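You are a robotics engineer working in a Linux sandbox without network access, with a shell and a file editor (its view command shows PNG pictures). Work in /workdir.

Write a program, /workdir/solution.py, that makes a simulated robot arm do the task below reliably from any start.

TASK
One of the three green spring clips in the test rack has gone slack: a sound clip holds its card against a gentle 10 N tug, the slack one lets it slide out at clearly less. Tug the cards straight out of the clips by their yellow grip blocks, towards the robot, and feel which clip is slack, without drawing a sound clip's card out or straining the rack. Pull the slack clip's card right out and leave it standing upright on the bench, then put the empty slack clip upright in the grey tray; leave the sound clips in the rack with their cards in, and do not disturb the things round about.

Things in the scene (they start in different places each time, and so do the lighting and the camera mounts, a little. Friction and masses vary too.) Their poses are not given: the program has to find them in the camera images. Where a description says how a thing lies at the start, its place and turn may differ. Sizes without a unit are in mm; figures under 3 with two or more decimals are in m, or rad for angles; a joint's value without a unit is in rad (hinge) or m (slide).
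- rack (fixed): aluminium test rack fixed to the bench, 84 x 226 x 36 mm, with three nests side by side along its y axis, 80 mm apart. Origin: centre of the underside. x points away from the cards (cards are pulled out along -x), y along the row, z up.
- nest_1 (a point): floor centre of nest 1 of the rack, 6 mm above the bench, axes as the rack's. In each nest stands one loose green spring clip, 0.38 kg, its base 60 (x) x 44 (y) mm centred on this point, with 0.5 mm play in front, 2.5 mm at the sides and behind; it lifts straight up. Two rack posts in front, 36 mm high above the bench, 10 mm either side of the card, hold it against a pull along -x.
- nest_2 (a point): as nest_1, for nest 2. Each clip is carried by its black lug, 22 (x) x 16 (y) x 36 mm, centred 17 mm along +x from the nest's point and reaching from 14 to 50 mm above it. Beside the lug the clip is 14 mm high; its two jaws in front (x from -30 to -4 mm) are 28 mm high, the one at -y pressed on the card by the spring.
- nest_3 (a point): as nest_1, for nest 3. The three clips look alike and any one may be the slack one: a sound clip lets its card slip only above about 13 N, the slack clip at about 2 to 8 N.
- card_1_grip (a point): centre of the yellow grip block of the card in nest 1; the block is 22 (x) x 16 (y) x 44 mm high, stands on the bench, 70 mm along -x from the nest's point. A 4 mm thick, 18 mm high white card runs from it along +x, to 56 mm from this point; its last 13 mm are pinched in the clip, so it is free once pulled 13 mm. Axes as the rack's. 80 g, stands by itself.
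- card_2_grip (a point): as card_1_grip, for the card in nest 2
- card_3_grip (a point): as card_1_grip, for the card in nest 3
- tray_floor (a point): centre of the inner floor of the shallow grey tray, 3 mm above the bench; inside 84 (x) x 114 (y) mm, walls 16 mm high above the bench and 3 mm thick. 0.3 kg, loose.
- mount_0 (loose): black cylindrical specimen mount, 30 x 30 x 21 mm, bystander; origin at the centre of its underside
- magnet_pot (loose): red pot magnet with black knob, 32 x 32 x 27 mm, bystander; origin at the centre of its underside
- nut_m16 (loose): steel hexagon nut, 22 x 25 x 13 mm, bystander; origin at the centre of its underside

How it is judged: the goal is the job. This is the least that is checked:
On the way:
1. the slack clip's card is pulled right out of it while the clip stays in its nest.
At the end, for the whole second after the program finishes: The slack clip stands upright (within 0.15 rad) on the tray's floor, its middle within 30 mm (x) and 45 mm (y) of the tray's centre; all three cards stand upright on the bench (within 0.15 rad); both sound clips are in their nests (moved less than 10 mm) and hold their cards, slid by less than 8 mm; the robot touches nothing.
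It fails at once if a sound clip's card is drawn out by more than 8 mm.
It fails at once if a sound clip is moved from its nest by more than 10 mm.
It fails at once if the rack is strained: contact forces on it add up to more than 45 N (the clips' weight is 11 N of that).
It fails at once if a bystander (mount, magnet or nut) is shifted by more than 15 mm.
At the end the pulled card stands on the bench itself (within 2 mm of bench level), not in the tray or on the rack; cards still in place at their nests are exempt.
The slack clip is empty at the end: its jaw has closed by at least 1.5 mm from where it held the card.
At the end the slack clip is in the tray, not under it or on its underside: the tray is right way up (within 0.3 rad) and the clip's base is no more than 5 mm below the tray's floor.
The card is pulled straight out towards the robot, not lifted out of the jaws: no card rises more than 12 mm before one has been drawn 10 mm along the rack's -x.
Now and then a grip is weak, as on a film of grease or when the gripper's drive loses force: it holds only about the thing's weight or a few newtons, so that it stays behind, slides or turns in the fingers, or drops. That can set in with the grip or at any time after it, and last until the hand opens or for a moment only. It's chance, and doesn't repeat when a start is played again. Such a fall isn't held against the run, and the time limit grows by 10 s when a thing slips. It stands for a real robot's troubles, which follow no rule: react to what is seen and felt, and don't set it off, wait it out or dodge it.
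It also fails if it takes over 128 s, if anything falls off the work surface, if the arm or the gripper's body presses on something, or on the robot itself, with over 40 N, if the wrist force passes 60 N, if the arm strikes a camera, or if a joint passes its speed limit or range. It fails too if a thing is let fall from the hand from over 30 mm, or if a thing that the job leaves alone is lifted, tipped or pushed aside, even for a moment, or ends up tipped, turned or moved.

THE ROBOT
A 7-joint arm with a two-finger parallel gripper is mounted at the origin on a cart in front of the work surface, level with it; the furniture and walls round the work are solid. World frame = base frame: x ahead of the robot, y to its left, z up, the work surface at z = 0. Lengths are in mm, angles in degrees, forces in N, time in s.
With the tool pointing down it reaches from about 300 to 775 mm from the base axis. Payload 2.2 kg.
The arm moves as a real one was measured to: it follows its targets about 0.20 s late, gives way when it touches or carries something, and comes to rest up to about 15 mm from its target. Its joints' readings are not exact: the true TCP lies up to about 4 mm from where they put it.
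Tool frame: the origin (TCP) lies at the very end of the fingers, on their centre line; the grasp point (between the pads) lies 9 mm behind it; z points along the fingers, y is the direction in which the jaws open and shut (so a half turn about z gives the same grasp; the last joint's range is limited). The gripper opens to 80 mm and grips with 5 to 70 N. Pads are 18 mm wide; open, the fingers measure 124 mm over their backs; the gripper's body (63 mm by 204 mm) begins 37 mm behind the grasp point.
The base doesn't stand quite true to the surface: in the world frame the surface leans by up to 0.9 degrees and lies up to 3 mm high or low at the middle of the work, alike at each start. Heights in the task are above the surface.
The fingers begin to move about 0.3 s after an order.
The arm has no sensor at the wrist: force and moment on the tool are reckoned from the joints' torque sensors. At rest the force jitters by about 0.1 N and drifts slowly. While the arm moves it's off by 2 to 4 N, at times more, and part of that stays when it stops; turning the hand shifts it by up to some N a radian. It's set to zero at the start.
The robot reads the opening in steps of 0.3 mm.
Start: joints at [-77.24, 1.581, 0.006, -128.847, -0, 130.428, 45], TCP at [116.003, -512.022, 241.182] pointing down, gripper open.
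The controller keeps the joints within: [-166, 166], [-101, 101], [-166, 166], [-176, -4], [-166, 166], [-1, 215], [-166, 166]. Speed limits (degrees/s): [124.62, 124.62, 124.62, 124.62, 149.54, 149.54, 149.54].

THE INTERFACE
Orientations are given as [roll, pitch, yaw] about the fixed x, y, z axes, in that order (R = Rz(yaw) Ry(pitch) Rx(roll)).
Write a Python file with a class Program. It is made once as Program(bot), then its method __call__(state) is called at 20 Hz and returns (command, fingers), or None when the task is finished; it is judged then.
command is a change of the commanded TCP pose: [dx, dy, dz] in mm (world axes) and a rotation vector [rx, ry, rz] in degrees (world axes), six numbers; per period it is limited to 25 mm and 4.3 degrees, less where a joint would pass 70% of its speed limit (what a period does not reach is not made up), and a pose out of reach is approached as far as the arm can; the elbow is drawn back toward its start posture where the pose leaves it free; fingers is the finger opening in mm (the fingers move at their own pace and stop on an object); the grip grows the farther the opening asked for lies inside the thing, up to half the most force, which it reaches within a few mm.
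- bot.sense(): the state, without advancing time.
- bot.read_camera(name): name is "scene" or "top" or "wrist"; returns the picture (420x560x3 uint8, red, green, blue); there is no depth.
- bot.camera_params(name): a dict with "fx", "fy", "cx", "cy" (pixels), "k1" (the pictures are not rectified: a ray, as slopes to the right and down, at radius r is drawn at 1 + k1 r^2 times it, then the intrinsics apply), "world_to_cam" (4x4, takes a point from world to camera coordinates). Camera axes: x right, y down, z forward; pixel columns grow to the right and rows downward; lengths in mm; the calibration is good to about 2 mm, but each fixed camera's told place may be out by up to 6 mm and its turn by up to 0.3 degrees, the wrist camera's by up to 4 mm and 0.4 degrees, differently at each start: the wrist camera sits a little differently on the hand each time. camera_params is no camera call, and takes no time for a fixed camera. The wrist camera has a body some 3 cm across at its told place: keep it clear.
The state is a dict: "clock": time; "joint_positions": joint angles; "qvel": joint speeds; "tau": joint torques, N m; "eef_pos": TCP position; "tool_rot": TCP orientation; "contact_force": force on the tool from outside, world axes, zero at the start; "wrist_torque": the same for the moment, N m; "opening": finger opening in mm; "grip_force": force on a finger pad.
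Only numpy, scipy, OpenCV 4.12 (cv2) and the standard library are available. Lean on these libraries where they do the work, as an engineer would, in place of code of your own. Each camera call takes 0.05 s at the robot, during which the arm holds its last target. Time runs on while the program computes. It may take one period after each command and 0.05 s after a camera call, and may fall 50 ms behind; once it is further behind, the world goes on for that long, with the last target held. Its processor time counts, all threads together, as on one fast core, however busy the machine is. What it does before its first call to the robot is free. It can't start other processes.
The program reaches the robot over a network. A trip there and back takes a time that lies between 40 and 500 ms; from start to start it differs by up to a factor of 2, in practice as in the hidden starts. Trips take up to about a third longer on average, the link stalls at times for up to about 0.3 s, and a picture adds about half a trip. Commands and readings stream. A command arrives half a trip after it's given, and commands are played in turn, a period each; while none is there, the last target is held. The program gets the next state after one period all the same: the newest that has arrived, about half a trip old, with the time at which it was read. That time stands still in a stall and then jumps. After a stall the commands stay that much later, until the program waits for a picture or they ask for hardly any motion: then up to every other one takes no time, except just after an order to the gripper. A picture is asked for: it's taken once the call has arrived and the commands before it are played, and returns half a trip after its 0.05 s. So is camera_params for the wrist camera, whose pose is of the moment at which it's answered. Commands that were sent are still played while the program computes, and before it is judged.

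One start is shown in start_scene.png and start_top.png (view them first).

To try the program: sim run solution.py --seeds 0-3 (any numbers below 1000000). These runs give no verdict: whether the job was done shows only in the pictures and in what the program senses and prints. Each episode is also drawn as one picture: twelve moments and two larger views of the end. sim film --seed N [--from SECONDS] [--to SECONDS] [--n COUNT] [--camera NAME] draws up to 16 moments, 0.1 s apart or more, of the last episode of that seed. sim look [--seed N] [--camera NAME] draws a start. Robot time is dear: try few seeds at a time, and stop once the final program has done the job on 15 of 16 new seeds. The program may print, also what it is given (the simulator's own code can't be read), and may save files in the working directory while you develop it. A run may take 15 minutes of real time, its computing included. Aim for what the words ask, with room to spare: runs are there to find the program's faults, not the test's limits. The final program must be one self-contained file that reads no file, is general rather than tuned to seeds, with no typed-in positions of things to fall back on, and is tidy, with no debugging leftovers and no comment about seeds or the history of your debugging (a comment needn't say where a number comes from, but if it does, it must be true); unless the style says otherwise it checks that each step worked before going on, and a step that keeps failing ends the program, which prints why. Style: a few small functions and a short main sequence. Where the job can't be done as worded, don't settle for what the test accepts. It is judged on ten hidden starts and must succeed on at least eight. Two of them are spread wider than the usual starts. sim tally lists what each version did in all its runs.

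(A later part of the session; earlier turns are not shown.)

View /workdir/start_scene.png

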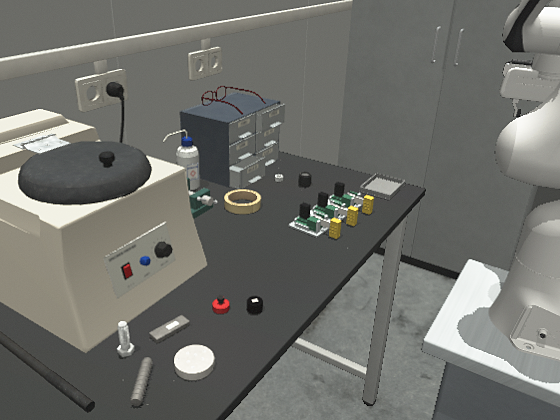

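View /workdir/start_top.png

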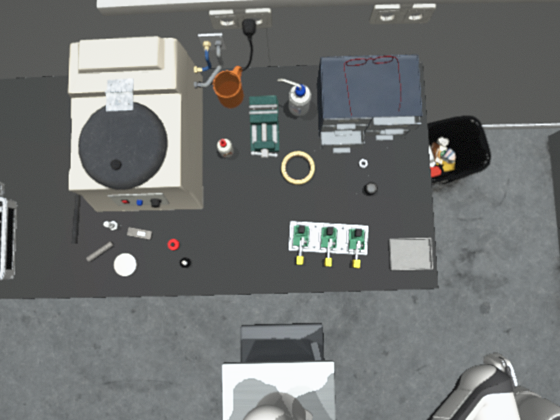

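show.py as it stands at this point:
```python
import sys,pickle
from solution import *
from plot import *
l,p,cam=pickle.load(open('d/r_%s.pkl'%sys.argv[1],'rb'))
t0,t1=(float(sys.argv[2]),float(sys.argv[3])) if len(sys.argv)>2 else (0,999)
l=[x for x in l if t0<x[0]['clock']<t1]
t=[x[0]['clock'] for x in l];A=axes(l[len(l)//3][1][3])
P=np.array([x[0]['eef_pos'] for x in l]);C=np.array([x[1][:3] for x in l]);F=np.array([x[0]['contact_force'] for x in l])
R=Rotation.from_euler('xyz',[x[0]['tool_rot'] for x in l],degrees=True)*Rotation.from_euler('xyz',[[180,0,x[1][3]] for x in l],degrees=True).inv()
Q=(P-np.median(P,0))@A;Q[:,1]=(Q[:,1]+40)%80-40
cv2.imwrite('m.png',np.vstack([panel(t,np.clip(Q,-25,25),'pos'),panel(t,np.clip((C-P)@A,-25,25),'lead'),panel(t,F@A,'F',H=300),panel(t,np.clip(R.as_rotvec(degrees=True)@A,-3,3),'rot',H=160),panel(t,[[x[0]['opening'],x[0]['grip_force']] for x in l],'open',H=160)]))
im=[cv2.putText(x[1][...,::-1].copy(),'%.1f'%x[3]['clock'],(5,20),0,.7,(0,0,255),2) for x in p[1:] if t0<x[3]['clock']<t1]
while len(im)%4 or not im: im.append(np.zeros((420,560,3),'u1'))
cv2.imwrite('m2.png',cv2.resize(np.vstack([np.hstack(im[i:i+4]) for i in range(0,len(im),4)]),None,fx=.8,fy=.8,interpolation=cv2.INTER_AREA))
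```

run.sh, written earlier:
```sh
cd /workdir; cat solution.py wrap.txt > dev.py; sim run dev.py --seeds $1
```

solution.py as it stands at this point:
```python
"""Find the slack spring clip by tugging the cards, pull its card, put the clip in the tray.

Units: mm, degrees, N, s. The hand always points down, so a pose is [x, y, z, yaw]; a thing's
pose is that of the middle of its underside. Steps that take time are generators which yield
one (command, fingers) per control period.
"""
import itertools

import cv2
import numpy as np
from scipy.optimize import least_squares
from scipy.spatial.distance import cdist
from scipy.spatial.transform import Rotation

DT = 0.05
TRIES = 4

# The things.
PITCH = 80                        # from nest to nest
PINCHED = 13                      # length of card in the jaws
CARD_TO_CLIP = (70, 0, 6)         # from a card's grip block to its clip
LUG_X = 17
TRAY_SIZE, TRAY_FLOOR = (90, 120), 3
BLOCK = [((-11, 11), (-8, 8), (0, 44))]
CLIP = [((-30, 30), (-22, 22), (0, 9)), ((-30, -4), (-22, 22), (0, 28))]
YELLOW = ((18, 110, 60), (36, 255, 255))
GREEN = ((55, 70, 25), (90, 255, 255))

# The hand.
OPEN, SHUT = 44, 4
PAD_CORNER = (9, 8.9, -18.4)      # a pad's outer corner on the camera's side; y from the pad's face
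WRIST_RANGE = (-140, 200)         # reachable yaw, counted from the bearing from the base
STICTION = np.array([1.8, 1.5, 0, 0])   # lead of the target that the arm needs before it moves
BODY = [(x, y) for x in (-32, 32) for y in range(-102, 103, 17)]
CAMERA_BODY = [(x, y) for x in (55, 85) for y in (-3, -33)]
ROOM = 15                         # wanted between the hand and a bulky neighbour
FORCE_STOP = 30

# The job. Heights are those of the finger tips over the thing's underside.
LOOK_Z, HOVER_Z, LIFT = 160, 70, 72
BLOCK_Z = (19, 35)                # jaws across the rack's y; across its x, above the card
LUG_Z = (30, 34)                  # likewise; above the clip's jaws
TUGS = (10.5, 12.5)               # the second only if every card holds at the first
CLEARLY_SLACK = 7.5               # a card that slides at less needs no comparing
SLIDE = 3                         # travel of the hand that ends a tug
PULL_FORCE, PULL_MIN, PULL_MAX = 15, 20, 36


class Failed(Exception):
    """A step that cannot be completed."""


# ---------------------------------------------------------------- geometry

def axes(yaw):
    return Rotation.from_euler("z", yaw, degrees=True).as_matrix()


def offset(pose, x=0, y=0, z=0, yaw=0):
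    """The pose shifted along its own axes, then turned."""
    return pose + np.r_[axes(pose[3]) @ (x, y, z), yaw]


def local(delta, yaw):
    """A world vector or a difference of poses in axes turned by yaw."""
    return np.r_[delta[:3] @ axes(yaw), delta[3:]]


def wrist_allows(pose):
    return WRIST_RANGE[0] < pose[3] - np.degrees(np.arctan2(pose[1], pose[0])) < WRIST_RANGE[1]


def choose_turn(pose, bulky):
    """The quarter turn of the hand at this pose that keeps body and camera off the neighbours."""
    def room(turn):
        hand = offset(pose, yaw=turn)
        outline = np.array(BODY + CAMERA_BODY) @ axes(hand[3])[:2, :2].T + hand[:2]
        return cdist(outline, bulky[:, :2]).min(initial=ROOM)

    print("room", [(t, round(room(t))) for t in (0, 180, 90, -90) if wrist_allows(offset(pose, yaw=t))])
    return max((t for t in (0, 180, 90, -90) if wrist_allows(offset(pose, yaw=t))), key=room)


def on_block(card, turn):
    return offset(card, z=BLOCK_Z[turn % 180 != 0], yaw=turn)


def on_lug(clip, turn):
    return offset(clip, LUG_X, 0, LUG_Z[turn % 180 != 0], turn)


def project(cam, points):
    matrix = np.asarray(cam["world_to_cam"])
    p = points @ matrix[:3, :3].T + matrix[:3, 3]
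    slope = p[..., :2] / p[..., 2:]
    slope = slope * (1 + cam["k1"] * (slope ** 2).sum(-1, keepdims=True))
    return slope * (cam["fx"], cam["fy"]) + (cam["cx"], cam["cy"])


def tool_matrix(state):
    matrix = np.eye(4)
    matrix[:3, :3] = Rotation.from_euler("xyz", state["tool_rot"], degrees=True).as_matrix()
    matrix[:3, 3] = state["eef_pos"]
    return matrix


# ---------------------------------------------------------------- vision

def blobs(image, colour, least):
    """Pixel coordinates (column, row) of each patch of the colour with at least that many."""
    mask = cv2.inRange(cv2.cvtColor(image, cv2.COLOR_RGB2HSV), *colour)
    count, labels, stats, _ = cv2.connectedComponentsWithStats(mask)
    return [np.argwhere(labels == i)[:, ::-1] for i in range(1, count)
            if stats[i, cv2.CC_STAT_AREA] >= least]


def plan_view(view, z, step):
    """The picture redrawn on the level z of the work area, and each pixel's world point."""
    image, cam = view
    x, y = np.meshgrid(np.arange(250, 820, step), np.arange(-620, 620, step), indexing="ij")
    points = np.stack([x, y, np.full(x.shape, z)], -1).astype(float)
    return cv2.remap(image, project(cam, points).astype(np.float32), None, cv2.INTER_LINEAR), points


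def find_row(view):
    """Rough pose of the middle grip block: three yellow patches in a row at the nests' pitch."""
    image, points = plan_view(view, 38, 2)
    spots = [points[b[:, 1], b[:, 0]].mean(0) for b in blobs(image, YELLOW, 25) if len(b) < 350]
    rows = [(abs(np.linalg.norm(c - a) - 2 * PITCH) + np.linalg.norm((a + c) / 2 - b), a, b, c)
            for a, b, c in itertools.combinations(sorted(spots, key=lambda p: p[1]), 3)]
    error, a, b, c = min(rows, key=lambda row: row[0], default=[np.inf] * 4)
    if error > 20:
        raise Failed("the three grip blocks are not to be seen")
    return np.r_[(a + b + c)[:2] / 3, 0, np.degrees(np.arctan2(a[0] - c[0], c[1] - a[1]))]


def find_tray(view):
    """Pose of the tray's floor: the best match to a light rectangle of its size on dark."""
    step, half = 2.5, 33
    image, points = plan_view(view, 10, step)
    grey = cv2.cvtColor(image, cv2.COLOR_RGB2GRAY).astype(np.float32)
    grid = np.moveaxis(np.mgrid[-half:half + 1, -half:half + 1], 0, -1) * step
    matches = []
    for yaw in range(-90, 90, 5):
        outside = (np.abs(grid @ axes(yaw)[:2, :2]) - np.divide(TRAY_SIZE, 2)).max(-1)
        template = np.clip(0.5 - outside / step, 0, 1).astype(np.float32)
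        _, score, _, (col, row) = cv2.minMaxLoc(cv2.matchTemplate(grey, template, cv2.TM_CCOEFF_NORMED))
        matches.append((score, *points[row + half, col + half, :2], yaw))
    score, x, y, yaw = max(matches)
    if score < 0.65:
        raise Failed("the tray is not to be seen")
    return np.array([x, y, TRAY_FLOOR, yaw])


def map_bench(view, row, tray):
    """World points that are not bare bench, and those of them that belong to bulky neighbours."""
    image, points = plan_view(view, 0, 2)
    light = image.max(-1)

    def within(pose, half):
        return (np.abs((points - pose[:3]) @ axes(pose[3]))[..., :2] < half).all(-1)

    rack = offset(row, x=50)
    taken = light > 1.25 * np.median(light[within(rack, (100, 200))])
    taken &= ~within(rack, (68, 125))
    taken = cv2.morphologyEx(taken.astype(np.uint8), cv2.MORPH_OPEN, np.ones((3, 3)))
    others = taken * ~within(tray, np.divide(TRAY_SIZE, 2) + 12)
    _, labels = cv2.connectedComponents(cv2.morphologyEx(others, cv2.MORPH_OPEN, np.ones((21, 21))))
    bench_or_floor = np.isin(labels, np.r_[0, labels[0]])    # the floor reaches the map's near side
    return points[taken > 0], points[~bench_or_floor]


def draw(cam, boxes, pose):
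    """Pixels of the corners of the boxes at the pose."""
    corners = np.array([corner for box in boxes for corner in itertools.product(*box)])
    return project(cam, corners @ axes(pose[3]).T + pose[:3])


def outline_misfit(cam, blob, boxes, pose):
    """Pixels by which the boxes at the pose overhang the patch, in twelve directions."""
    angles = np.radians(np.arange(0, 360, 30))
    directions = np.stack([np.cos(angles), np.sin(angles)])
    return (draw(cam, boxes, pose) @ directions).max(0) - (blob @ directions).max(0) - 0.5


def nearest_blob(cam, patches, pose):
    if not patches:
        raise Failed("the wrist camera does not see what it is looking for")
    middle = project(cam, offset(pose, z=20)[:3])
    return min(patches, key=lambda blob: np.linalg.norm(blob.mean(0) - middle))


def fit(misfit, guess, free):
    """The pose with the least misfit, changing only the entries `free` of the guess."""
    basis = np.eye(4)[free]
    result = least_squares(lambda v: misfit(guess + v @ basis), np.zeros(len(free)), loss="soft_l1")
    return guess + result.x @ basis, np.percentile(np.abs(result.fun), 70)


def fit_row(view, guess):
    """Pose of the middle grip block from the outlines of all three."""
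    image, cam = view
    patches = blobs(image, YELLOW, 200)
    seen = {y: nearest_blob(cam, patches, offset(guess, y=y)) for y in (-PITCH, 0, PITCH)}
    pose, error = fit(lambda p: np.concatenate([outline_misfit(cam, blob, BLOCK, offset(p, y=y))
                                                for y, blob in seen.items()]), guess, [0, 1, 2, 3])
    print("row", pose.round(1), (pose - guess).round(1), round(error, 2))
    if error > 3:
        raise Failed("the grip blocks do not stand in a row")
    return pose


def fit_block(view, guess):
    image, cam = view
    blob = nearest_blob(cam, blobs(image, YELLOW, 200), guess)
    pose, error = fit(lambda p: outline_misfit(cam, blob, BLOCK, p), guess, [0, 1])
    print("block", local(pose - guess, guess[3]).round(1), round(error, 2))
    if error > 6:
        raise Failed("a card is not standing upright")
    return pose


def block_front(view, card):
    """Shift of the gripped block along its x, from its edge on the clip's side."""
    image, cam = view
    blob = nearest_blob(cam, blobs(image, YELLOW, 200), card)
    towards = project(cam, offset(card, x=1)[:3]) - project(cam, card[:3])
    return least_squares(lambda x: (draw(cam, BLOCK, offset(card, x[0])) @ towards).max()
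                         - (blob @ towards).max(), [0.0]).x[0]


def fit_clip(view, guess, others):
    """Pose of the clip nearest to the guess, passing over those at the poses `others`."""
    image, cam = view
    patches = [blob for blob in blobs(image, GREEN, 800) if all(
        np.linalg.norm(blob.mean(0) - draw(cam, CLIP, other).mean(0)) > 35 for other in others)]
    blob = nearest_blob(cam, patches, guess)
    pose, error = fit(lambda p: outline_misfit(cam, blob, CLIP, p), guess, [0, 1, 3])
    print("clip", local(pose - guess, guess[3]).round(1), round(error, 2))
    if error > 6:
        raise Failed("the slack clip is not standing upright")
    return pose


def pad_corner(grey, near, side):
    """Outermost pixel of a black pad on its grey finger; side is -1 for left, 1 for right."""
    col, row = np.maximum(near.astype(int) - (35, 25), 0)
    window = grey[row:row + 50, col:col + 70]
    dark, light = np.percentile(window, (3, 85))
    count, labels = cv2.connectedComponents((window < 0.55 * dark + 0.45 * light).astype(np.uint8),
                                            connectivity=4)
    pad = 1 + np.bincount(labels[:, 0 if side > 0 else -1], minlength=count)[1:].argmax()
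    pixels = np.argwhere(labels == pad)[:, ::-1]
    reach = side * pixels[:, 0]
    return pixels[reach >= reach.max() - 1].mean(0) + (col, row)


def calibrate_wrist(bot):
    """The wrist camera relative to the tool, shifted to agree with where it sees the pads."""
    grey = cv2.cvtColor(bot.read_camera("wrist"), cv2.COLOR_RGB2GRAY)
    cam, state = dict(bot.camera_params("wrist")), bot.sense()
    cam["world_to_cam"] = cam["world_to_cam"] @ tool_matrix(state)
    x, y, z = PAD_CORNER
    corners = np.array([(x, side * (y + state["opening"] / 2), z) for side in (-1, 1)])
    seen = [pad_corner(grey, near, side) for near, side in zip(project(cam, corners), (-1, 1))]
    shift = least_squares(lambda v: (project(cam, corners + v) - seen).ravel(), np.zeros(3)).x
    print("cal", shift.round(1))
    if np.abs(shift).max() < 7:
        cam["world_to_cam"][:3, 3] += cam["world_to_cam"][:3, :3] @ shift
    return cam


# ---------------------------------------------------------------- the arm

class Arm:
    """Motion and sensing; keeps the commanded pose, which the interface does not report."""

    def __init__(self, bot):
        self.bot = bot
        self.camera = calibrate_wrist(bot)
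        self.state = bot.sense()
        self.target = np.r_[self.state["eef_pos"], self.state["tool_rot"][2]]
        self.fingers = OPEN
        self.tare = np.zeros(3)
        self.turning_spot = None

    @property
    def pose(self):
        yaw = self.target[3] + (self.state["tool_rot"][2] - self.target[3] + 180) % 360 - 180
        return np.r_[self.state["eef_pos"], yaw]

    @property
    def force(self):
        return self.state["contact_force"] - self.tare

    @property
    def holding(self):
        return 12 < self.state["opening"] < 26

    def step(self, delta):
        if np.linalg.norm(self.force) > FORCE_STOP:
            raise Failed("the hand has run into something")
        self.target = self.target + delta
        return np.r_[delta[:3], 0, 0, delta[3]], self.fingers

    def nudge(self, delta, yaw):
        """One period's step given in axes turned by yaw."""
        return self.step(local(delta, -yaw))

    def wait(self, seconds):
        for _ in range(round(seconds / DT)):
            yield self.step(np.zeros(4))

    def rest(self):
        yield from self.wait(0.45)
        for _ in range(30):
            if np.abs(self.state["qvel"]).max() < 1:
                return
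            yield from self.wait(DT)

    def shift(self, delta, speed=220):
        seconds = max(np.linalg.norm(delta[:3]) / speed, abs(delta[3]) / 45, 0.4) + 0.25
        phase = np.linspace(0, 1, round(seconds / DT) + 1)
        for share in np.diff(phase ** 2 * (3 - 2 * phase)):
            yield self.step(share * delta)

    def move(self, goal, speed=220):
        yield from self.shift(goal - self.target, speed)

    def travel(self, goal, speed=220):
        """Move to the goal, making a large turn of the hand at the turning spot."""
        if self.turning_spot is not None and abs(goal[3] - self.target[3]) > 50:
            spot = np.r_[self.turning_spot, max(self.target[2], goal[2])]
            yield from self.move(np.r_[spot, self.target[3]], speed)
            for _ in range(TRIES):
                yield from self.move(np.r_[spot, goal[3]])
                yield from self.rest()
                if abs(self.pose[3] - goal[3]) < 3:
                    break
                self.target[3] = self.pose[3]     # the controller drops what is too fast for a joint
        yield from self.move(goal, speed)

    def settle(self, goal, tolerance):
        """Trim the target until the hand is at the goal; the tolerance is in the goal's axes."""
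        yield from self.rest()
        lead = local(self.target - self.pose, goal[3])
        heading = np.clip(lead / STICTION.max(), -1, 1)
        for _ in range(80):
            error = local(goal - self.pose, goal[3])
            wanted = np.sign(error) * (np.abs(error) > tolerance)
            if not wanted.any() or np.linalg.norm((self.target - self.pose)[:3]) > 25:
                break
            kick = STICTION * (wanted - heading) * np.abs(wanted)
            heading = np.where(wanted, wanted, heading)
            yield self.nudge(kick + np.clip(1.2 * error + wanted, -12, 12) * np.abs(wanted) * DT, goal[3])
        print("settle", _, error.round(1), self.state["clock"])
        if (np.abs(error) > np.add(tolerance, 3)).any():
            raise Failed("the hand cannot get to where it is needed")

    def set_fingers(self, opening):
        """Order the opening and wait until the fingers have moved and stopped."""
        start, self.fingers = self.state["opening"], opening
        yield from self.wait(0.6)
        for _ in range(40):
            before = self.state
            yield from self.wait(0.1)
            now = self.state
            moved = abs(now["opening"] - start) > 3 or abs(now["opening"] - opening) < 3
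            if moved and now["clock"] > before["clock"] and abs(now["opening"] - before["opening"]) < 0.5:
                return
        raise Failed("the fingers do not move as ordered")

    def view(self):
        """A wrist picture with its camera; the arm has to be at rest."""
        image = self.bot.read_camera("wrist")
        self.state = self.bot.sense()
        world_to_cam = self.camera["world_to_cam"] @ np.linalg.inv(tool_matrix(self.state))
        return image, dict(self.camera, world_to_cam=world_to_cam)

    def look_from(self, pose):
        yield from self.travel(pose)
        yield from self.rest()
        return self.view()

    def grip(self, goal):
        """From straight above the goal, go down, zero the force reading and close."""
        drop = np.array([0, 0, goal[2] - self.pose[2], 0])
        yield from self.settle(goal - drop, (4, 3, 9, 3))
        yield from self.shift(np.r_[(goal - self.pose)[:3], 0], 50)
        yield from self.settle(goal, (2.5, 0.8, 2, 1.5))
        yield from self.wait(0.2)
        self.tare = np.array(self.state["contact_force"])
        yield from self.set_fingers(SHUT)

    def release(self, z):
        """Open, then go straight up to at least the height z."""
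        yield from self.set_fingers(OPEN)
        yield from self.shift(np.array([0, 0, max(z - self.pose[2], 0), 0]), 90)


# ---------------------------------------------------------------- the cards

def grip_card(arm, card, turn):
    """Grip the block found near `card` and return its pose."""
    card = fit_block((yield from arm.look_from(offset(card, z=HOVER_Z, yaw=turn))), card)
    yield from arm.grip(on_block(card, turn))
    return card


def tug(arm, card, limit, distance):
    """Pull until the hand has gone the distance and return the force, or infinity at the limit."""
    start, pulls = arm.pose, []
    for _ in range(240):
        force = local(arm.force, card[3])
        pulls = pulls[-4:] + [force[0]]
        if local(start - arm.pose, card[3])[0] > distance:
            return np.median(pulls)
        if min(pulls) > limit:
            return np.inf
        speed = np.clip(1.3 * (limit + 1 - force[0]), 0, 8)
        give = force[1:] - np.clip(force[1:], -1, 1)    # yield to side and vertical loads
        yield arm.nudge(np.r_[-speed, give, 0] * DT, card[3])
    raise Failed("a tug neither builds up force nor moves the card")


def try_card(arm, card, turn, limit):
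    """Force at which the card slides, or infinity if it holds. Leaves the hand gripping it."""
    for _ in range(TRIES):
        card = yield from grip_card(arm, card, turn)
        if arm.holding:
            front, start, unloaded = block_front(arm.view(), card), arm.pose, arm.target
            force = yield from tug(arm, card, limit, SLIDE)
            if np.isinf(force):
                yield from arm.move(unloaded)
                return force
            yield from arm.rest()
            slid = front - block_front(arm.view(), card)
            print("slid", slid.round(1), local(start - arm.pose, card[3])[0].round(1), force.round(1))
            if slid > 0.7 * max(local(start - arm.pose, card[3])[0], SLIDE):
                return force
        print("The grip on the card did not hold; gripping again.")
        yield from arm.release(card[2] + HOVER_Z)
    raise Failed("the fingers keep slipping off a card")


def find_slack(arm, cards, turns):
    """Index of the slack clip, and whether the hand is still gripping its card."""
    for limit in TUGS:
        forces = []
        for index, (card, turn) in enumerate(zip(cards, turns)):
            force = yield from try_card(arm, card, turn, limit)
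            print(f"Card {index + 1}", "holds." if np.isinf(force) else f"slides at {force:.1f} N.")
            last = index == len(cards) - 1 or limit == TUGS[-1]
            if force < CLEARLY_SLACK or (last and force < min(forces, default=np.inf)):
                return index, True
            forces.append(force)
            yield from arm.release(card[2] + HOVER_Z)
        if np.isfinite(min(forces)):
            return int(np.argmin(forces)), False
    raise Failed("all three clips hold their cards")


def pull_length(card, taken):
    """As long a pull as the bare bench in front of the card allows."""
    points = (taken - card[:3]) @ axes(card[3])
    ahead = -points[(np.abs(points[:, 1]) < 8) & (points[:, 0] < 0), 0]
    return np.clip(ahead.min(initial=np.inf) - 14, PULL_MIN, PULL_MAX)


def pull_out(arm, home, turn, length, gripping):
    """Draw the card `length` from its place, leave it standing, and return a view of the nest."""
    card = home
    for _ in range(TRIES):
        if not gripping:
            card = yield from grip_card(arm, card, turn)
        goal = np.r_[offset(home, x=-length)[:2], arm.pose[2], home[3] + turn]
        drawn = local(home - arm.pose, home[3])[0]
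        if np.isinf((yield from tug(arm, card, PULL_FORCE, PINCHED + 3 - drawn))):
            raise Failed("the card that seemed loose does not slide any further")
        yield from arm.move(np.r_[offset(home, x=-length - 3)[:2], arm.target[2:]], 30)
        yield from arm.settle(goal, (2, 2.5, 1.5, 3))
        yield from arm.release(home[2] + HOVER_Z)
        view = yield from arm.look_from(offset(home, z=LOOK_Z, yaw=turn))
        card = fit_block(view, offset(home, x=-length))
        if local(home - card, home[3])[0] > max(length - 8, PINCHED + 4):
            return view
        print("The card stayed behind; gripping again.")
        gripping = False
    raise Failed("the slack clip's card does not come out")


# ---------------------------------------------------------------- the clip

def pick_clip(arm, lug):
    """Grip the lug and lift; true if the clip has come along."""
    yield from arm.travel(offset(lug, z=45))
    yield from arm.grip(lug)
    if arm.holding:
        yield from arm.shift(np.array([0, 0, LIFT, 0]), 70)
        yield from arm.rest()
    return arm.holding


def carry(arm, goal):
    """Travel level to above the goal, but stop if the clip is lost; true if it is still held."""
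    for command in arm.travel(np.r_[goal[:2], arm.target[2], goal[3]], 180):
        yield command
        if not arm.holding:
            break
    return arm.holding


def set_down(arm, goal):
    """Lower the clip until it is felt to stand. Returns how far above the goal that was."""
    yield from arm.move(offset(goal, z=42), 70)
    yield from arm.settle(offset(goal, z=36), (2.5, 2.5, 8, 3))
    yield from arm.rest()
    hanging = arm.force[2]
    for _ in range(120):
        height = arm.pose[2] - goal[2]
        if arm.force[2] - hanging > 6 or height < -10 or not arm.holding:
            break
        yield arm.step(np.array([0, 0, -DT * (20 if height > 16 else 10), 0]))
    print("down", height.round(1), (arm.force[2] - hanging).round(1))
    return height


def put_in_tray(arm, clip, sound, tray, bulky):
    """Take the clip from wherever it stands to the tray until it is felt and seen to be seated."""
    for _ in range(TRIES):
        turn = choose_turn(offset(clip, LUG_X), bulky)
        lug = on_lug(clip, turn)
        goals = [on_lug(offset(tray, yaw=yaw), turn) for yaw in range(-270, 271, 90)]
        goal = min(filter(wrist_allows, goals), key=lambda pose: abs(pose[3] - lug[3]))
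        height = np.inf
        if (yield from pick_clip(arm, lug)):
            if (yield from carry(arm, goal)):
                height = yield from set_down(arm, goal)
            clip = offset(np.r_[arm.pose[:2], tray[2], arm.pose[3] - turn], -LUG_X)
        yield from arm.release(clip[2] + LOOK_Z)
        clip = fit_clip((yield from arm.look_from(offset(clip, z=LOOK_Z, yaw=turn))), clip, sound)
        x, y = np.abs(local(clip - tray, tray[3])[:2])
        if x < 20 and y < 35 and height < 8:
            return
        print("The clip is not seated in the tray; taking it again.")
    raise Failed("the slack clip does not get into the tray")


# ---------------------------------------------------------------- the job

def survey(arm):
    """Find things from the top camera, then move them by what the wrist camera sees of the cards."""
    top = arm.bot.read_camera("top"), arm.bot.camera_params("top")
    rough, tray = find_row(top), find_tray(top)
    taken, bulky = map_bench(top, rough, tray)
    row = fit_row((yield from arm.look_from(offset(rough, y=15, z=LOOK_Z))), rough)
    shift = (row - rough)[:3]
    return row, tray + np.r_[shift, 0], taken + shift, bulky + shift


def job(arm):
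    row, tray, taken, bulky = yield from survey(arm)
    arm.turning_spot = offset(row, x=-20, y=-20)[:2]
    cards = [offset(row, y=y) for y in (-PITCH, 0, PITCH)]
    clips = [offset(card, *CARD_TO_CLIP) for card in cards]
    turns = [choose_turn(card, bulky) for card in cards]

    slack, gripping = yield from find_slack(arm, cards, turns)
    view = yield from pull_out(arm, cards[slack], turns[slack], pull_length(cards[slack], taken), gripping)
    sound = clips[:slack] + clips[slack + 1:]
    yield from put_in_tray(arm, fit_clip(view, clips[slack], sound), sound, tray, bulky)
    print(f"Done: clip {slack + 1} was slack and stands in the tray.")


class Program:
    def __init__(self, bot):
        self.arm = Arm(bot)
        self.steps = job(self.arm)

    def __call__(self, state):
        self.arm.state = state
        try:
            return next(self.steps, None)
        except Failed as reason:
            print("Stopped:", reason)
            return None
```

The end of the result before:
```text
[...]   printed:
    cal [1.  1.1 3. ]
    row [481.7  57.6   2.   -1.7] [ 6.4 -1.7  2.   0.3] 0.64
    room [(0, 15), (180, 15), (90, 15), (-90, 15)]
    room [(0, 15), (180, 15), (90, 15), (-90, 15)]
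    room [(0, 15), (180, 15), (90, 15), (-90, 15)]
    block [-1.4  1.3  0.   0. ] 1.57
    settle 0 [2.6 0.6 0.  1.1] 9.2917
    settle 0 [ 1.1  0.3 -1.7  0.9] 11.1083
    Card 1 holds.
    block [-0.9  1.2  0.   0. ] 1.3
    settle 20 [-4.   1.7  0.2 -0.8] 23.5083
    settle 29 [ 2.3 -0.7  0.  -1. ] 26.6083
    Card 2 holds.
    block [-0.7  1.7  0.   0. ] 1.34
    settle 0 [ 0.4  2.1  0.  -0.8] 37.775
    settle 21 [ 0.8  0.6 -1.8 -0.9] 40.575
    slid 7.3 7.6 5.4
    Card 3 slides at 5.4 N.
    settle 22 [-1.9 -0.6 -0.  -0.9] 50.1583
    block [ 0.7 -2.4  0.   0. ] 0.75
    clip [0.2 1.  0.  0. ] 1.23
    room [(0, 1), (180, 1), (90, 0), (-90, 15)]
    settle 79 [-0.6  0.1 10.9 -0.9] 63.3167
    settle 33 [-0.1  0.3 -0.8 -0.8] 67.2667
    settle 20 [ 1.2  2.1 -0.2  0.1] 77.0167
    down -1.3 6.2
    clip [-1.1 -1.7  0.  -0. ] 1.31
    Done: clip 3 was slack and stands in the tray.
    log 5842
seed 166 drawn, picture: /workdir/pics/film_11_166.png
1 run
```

```bash
cd /workdir; python3 - <<'E'
s=open('solution.py').read()
a='''        drop = np.array([0, 0, goal[2] - self.pose[2], 0])
        yield from self.settle(goal - drop, (4, 3, 9, 3))
'''
assert a in s
s=s.replace(a,'''        yield from self.settle(np.r_[goal[:2], self.target[2], goal[3]], (4, 3, 12, 3))
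''')
open('solution.py','w').write(s)
E
sh run.sh 141; sh run.sh 186; sh run.sh 194
```

```text
seed 141: ran (87.57 s, 0.13 s of it while the program computed)
  peaks (forces smoothed over 0.04 s; joint_speed as a share of its limit): {'wrist_N': 11.35, 'joint_speed': 0.41}
  printed:
    cal [-1.   0.1 -2.1]
    row [552.9  84.5   1.2 -28.6] [7.1 3.6 1.2 0.1] 0.63
    room [(0, 15), (180, 15), (90, 15), (-90, 15)]
    room [(0, 15), (180, 15), (90, 15), (-90, 15)]
    room [(0, 1), (180, 1), (90, 0), (-90, 15)]
    block [-1.4  0.9  0.   0. ] 1.28
    settle 0 [-2.4  1.8  2.1  0.5] 9.7667
    settle 23 [ 1.7  0.6 -1.9  0.5] 12.6833
    Card 1 holds.
    block [-1.2  0.5  0.   0. ] 1.27
    settle 0 [ 0.6  2.8  0.3 -1.1] 24.1583
    settle 22 [ 0.9  0.4 -2.  -1. ] 27.05
    Card 2 holds.
    block [-1.  1.  0.  0.] 1.14
    settle 14 [-3.9 -0.1  0.  -0.8] 43.4917
    settle 28 [ 2.5  0.1 -1.8 -0.1] 46.3583
    slid 8.7 8.6 3.3
    Card 3 slides at 3.3 N.
    settle 14 [ 1.9 -2.3 -0.2 -0.3] 55.3083
    block [0.1 0.2 0.  0. ] 0.37
    clip [ 0.9  0.8  0.  -0.3] 1.34
    room [(0, 1), (180, 1), (90, 15), (-90, 15)]
    settle 0 [ 2.1 -1.4  1.1 -0. ] 66.6583
    settle 24 [ 1.3 -0.7 -0.7 -0.1] 69.6167
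    settle 24 [-2.3 -2.5  0.8  0.9] 77.4083
    down 0.0 6.0
    clip [ 0.2 -1.7  0.  -0.6] 1.14
    Done: clip 3 was slack and stands in the tray.
    log 6091
seed 141 drawn, picture: /workdir/pics/film_12_141.png
1 run
seed 186: ran (65.03 s, 0.14 s of it while the program computed)
  peaks (forces smoothed over 0.04 s; joint_speed as a share of its limit): {'wrist_N': 10.85, 'joint_speed': 0.3}
  printed:
    cal [-0.7  1.2  2.7]
    row [507.9  75.    1.8  23.5] [ 3.6  1.9  1.8 -0.4] 0.92
    room [(0, 15), (90, 15), (-90, 15)]
    room [(0, 15), (180, 15), (90, 15), (-90, 15)]
    room [(0, 15), (180, 15), (90, 15), (-90, 15)]
    block [0.2 1.5 0.  0. ] 1.42
    settle 11 [4.  0.7 0.3 0.6] 10.1667
    settle 0 [-1.6 -0.6 -1.5  0.5] 11.9167
    Card 1 holds.
    block [-0.2  1.7  0.   0. ] 1.5
    settle 15 [-2.7  3.   6.  -0.9] 24.2833
    settle 24 [ 2.3  0.7 -1.9 -0.7] 27.1167
    slid 7.7 7.8 3.0
    Card 2 slides at 3.0 N.
    settle 20 [-1.7 -0.2 -0.   0.3] 36.3667
    block [-2.  -2.3  0.   0. ] 0.74
    clip [ 0.1 -0.1  0.   0. ] 1.31
    room [(0, 15), (180, 15), (90, 15), (-90, 15)]
    settle 14 [ 3.6  2.2 -0.  -1. ] 42.3583
    settle 21 [-2.5  0.7 -1.3 -0.8] 45.1083
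    settle 20 [ 2.2 -0.7 -0.4 -0.4] 54.6417
    down 2.0 6.3
    clip [-3.  -1.7  0.  -0.1] 1.34
    Done: clip 2 was slack and stands in the tray.
    log 5888
seed 186 drawn, picture: /workdir/pics/film_13_186.png
1 run
seed 194: ran (92.08 s, 0.13 s of it while the program computed)
  peaks (forces smoothed over 0.04 s; joint_speed as a share of its limit): {'wrist_N': 12.18, 'joint_speed': 0.42}
  printed:
    cal [ 1.3 -3.4 -2.1]
    row [496.4  79.5   1.7  19.4] [ 7.2  2.7  1.7 -0.6] 0.57
    room [(0, 15), (180, 15), (90, 15), (-90, 15)]
    room [(0, 15), (180, 15), (90, 15), (-90, 15)]
    room [(0, 15), (180, 15), (90, 15), (-90, 15)]
    block [-0.5  0.9  0.   0. ] 1.33
    settle 0 [ 3.4 -0.8  0.3  1. ] 10.0083
    settle 0 [ 1.3  0.1 -1.4  0.8] 11.95
    Card 1 holds.
    block [-0.7  1.2  0.   0. ] 1.49
    settle 13 [-3.8  2.7  5.8 -0.8] 25.2333
    settle 29 [ 1.9 -0.3 -0.4 -1. ] 28.375
    Card 2 holds.
    block [-1.3  1.9  0.   0. ] 1.49
    settle 17 [-3.7  2.8  6.4 -0.7] 41.0917
    settle 31 [ 2.5 -0.6  0.4 -0.9] 44.4083
    slid 9.8 9.9 2.7
    Card 3 slides at 2.7 N.
    settle 20 [-1.7  0.5 -0.  -0.6] 54.1
    block [-2.9 -2.5  0.   0. ] 0.55
    clip [0.1 0.8 0.  0. ] 1.06
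    room [(0, 1), (180, 15), (90, 0), (-90, 0)]
    settle 14 [-3.8 -0.5 -0.3 -0.3] 66.2667
    settle 0 [ 2.1 -0.7 -0.4 -0.4] 68.0167
    settle 22 [-1.  -2.3 -0.8  0.1] 82.85
    down 1.4 6.6
    clip [-2.5 -0.2  0.  -2. ] 0.83
    Done: clip 3 was slack and stands in the tray.
    log 6099
seed 194 drawn, picture: /workdir/pics/film_14_194.png
1 run
```

View /workdir/pics/film_12_141.png

View /workdir/pics/film_14_194.png

```bash
cd /workdir; python3 show.py 6099 28 56; python3 - <<'E'
import pickle,glob,solution
from solution import *
solution.print=lambda *a:None
# slip of the sound cards, and in-hand latency
for f in sorted(glob.glob('d/r_*')):
    l,p,cam=pickle.load(open(f,'rb'))
    q=np.array([x[0]['joint_positions'] for x in l]);print(f,'q7',q[:,6].min().round(1),q[:,6].max().round(1),'q1',q[:,0].max().round(),'T',l[-1][0]['clock'])
E
```

View /workdir/m.png

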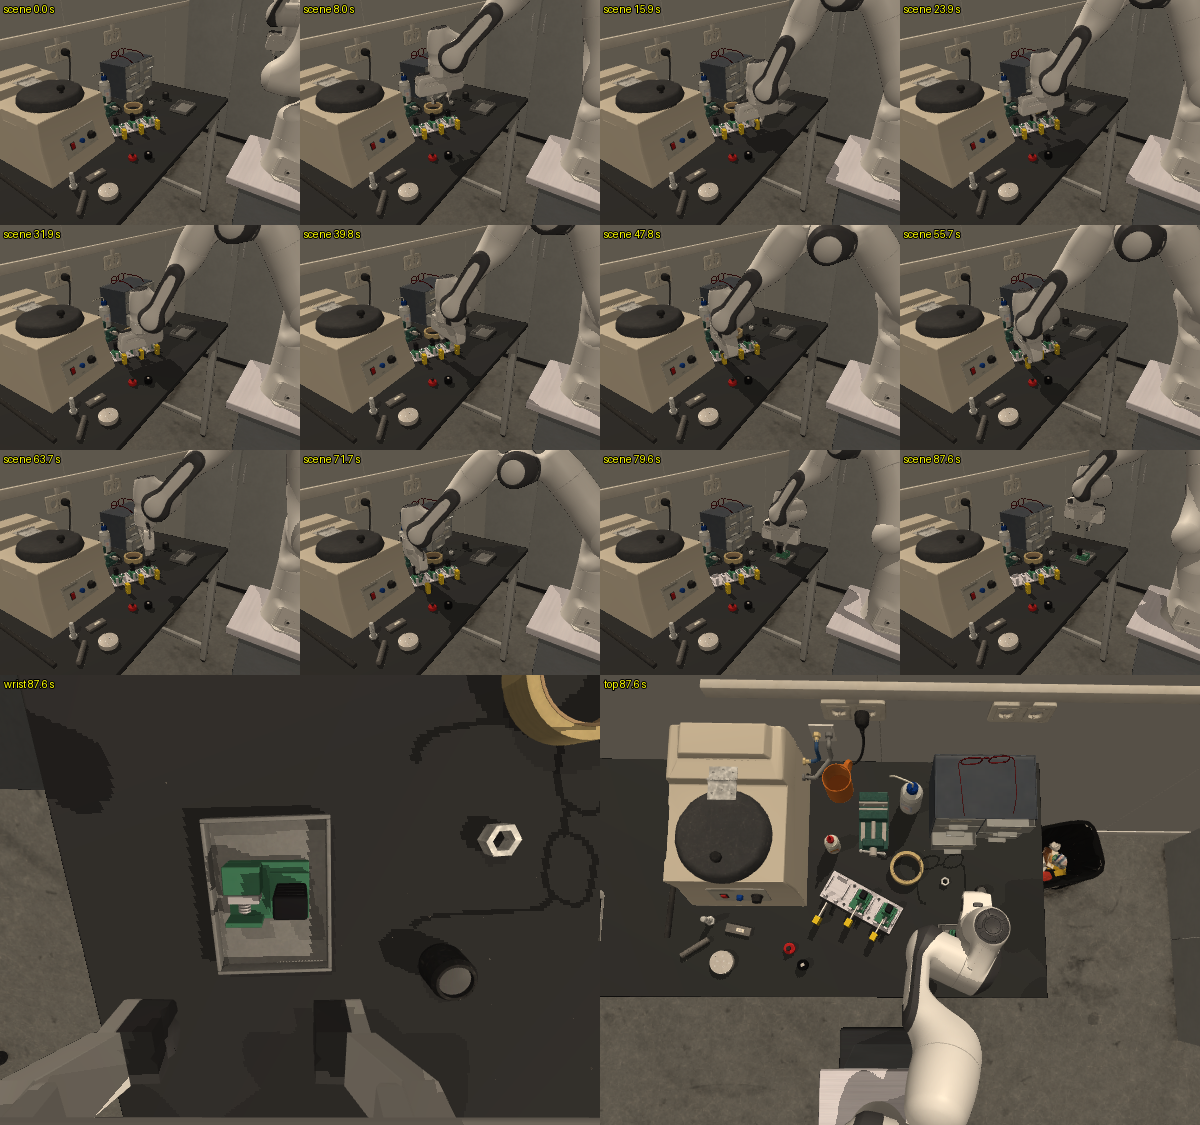

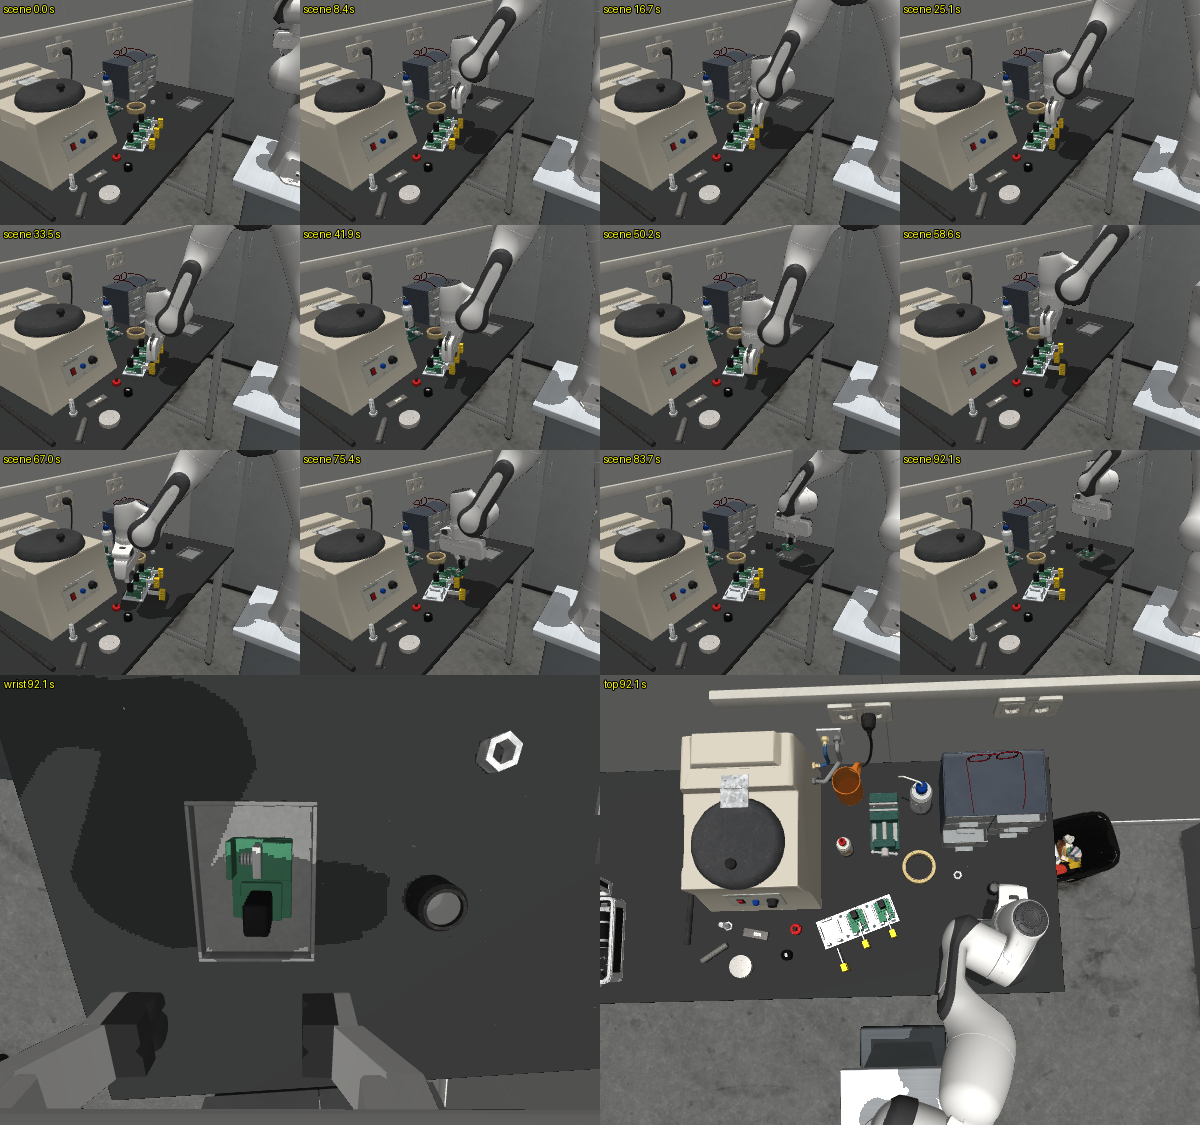

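```text
d/r_5842.pkl q7 42.7 149.7 q1 17.0 T 85.0167
d/r_5858.pkl q7 16.7 64.8 q1 -3.0 T 42.9
d/r_5888.pkl q7 22.9 45.0 q1 10.0 T 63.1583
d/r_5938.pkl q7 6.4 47.8 q1 29.0 T 85.1917
d/r_6064.pkl q7 27.1 65.9 q1 -2.0 T 68.2667
d/r_6091.pkl q7 -67.6 164.8 q1 48.0 T 85.5667
d/r_6099.pkl q7 -147.0 45.0 q1 18.0 T 90.0583
d/r_6103.pkl q7 17.4 45.0 q1 3.0 T 28.2833
d/r_6146.pkl q7 5.5 45.0 q1 15.0 T 60.8667
```

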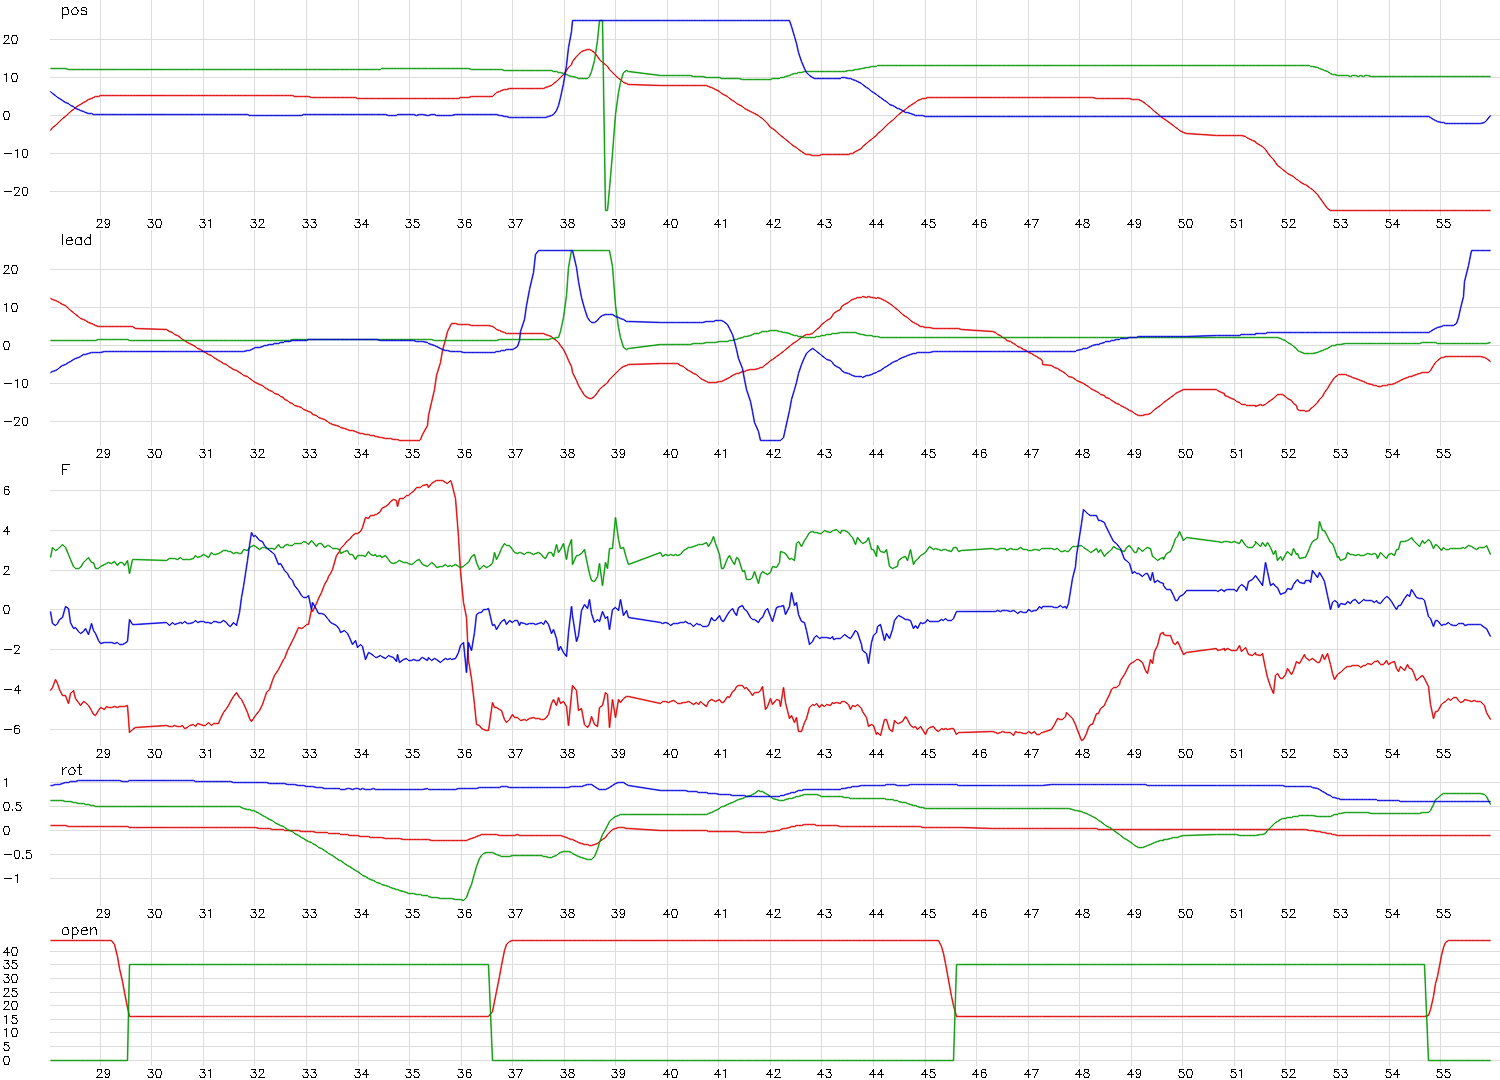

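```bash
cd /workdir; python3 - <<'E'
s=open('solution.py').read()
def rep(a,b):
    global s
    assert a in s,a
    s=s.replace(a,b)
a=s.index("    def grip(self"); b=s.index("        yield from self.settle(goal, (2.5, 0.8")
s=s[:a]+'''    def grip(self, goal):
        """From HOVER above the goal, go down, zero the force reading and close.

        Joint friction shifts the hand as it starts downwards, so it is lined up part of the way down.
        """
        yield from self.move(offset(goal, z=35), 50)
        yield from self.settle(offset(goal, z=35), (5, 3, 6, 3))
        yield from self.rest()
        yield from self.shift(np.r_[(goal - self.pose)[:3], 0], 50)
'''+s[b:]
rep("LOOK_Z, HOVER_Z, LIFT = 160, 70, 72","LOOK_Z, CLEAR_Z = 160, 74\nHOVER, LIFT = 55, 72              # above a grip: before taking it; carrying the clip")
rep("offset(card, z=HOVER_Z, yaw=turn)","offset(on_block(card, turn), z=HOVER)")
rep("offset(lug, z=45)","offset(lug, z=HOVER)")
s=s.replace("HOVER_Z","CLEAR_Z")
rep("TUGS = (10.5, 12.5)   ","TUGS = (10, 12)       ")
rep('''    pose, error = fit(lambda p: outline_misfit(cam, blob, CLIP, p), guess, [0, 1, 3])
''','''    pose, error = min((fit(lambda p: outline_misfit(cam, blob, CLIP, p), offset(guess, yaw=yaw), [0, 1, 3])
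                       for yaw in (0, -45, 45)), key=lambda result: result[1])
''')
open('solution.py','w').write(s)
t=s.replace("    for _ in range(TRIES):\n        turn = choose_turn(offset(clip","    for k in range(TRIES):\n        turn = choose_turn(offset(clip").replace("        height = np.inf\n","        height = np.inf\n        if k==0: goal=offset(goal,24,10,0,20)\n")
open('p3.py','w').write(t+open('wrap.txt').read())
E
sim run p3.py --seeds 186
```

```text
seed 186: ran (83.15 s, 0.21 s of it while the program computed)
  peaks (forces smoothed over 0.04 s; joint_speed as a share of its limit): {'wrist_N': 11.84, 'joint_speed': 0.29}
  printed:
    cal [-0.7  1.2  2.7]
    row [507.9  75.    1.8  23.5] [ 3.6  2.   1.8 -0.4] 0.89
    room [(0, 15), (90, 15), (-90, 15)]
    room [(0, 15), (180, 15), (90, 15), (-90, 15)]
    room [(0, 15), (180, 15), (90, 15), (-90, 15)]
    block [0.2 1.4 0.  0. ] 1.54
    settle 4 [ 5.  -1.  -0.9  0.5] 10.5167
    settle 0 [ 0.1 -0.4  0.4  0.5] 12.5083
    Card 1 holds.
    block [-0.3  1.8  0.   0. ] 1.6
    settle 0 [ 1.1  2.4 -0.6 -0.9] 25.4
    settle 24 [-0.2  0.4 -1.1 -0.9] 28.5083
    slid 8.1 8.2 2.8
    Card 2 slides at 2.8 N.
    settle 17 [-1.9 -0.5 -0.1  0.3] 37.2917
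    block [-1.4 -1.9  0.   0. ] 0.82
    clip [-0.   0.7  0.   0. ] 1.4
    room [(0, 15), (180, 15), (90, 15), (-90, 15)]
    settle 13 [ 4.5  2.6 -1.4 -0.9] 43.6
    settle 0 [ 0.7 -0.7  0.5 -1. ] 45.5
    settle 18 [ 2.3 -2.1 -0.2  0.1] 54.7917
    down 13.6 6.5
    clip [-4.2  1.   0.   0.4] 2.18
    The clip is not seated in the tray; taking it again.
    room [(0, 15), (90, 15), (-90, 15)]
    settle 8 [ 4.5 -3.  -0.7  0.3] 64.425
    settle 0 [0.9 0.1 0.6 0.3] 66.4083
    settle 28 [ 2.4 -1.6  1.1 -0.8] 72.775
    down -3.6 6.0
    clip [ 3.1 -2.4  0.  -0. ] 1.27
    Done: clip 2 was slack and stands in the tray.
    log 5888
seed 186 drawn, picture: /workdir/pics/film_15_186.png
1 run
```

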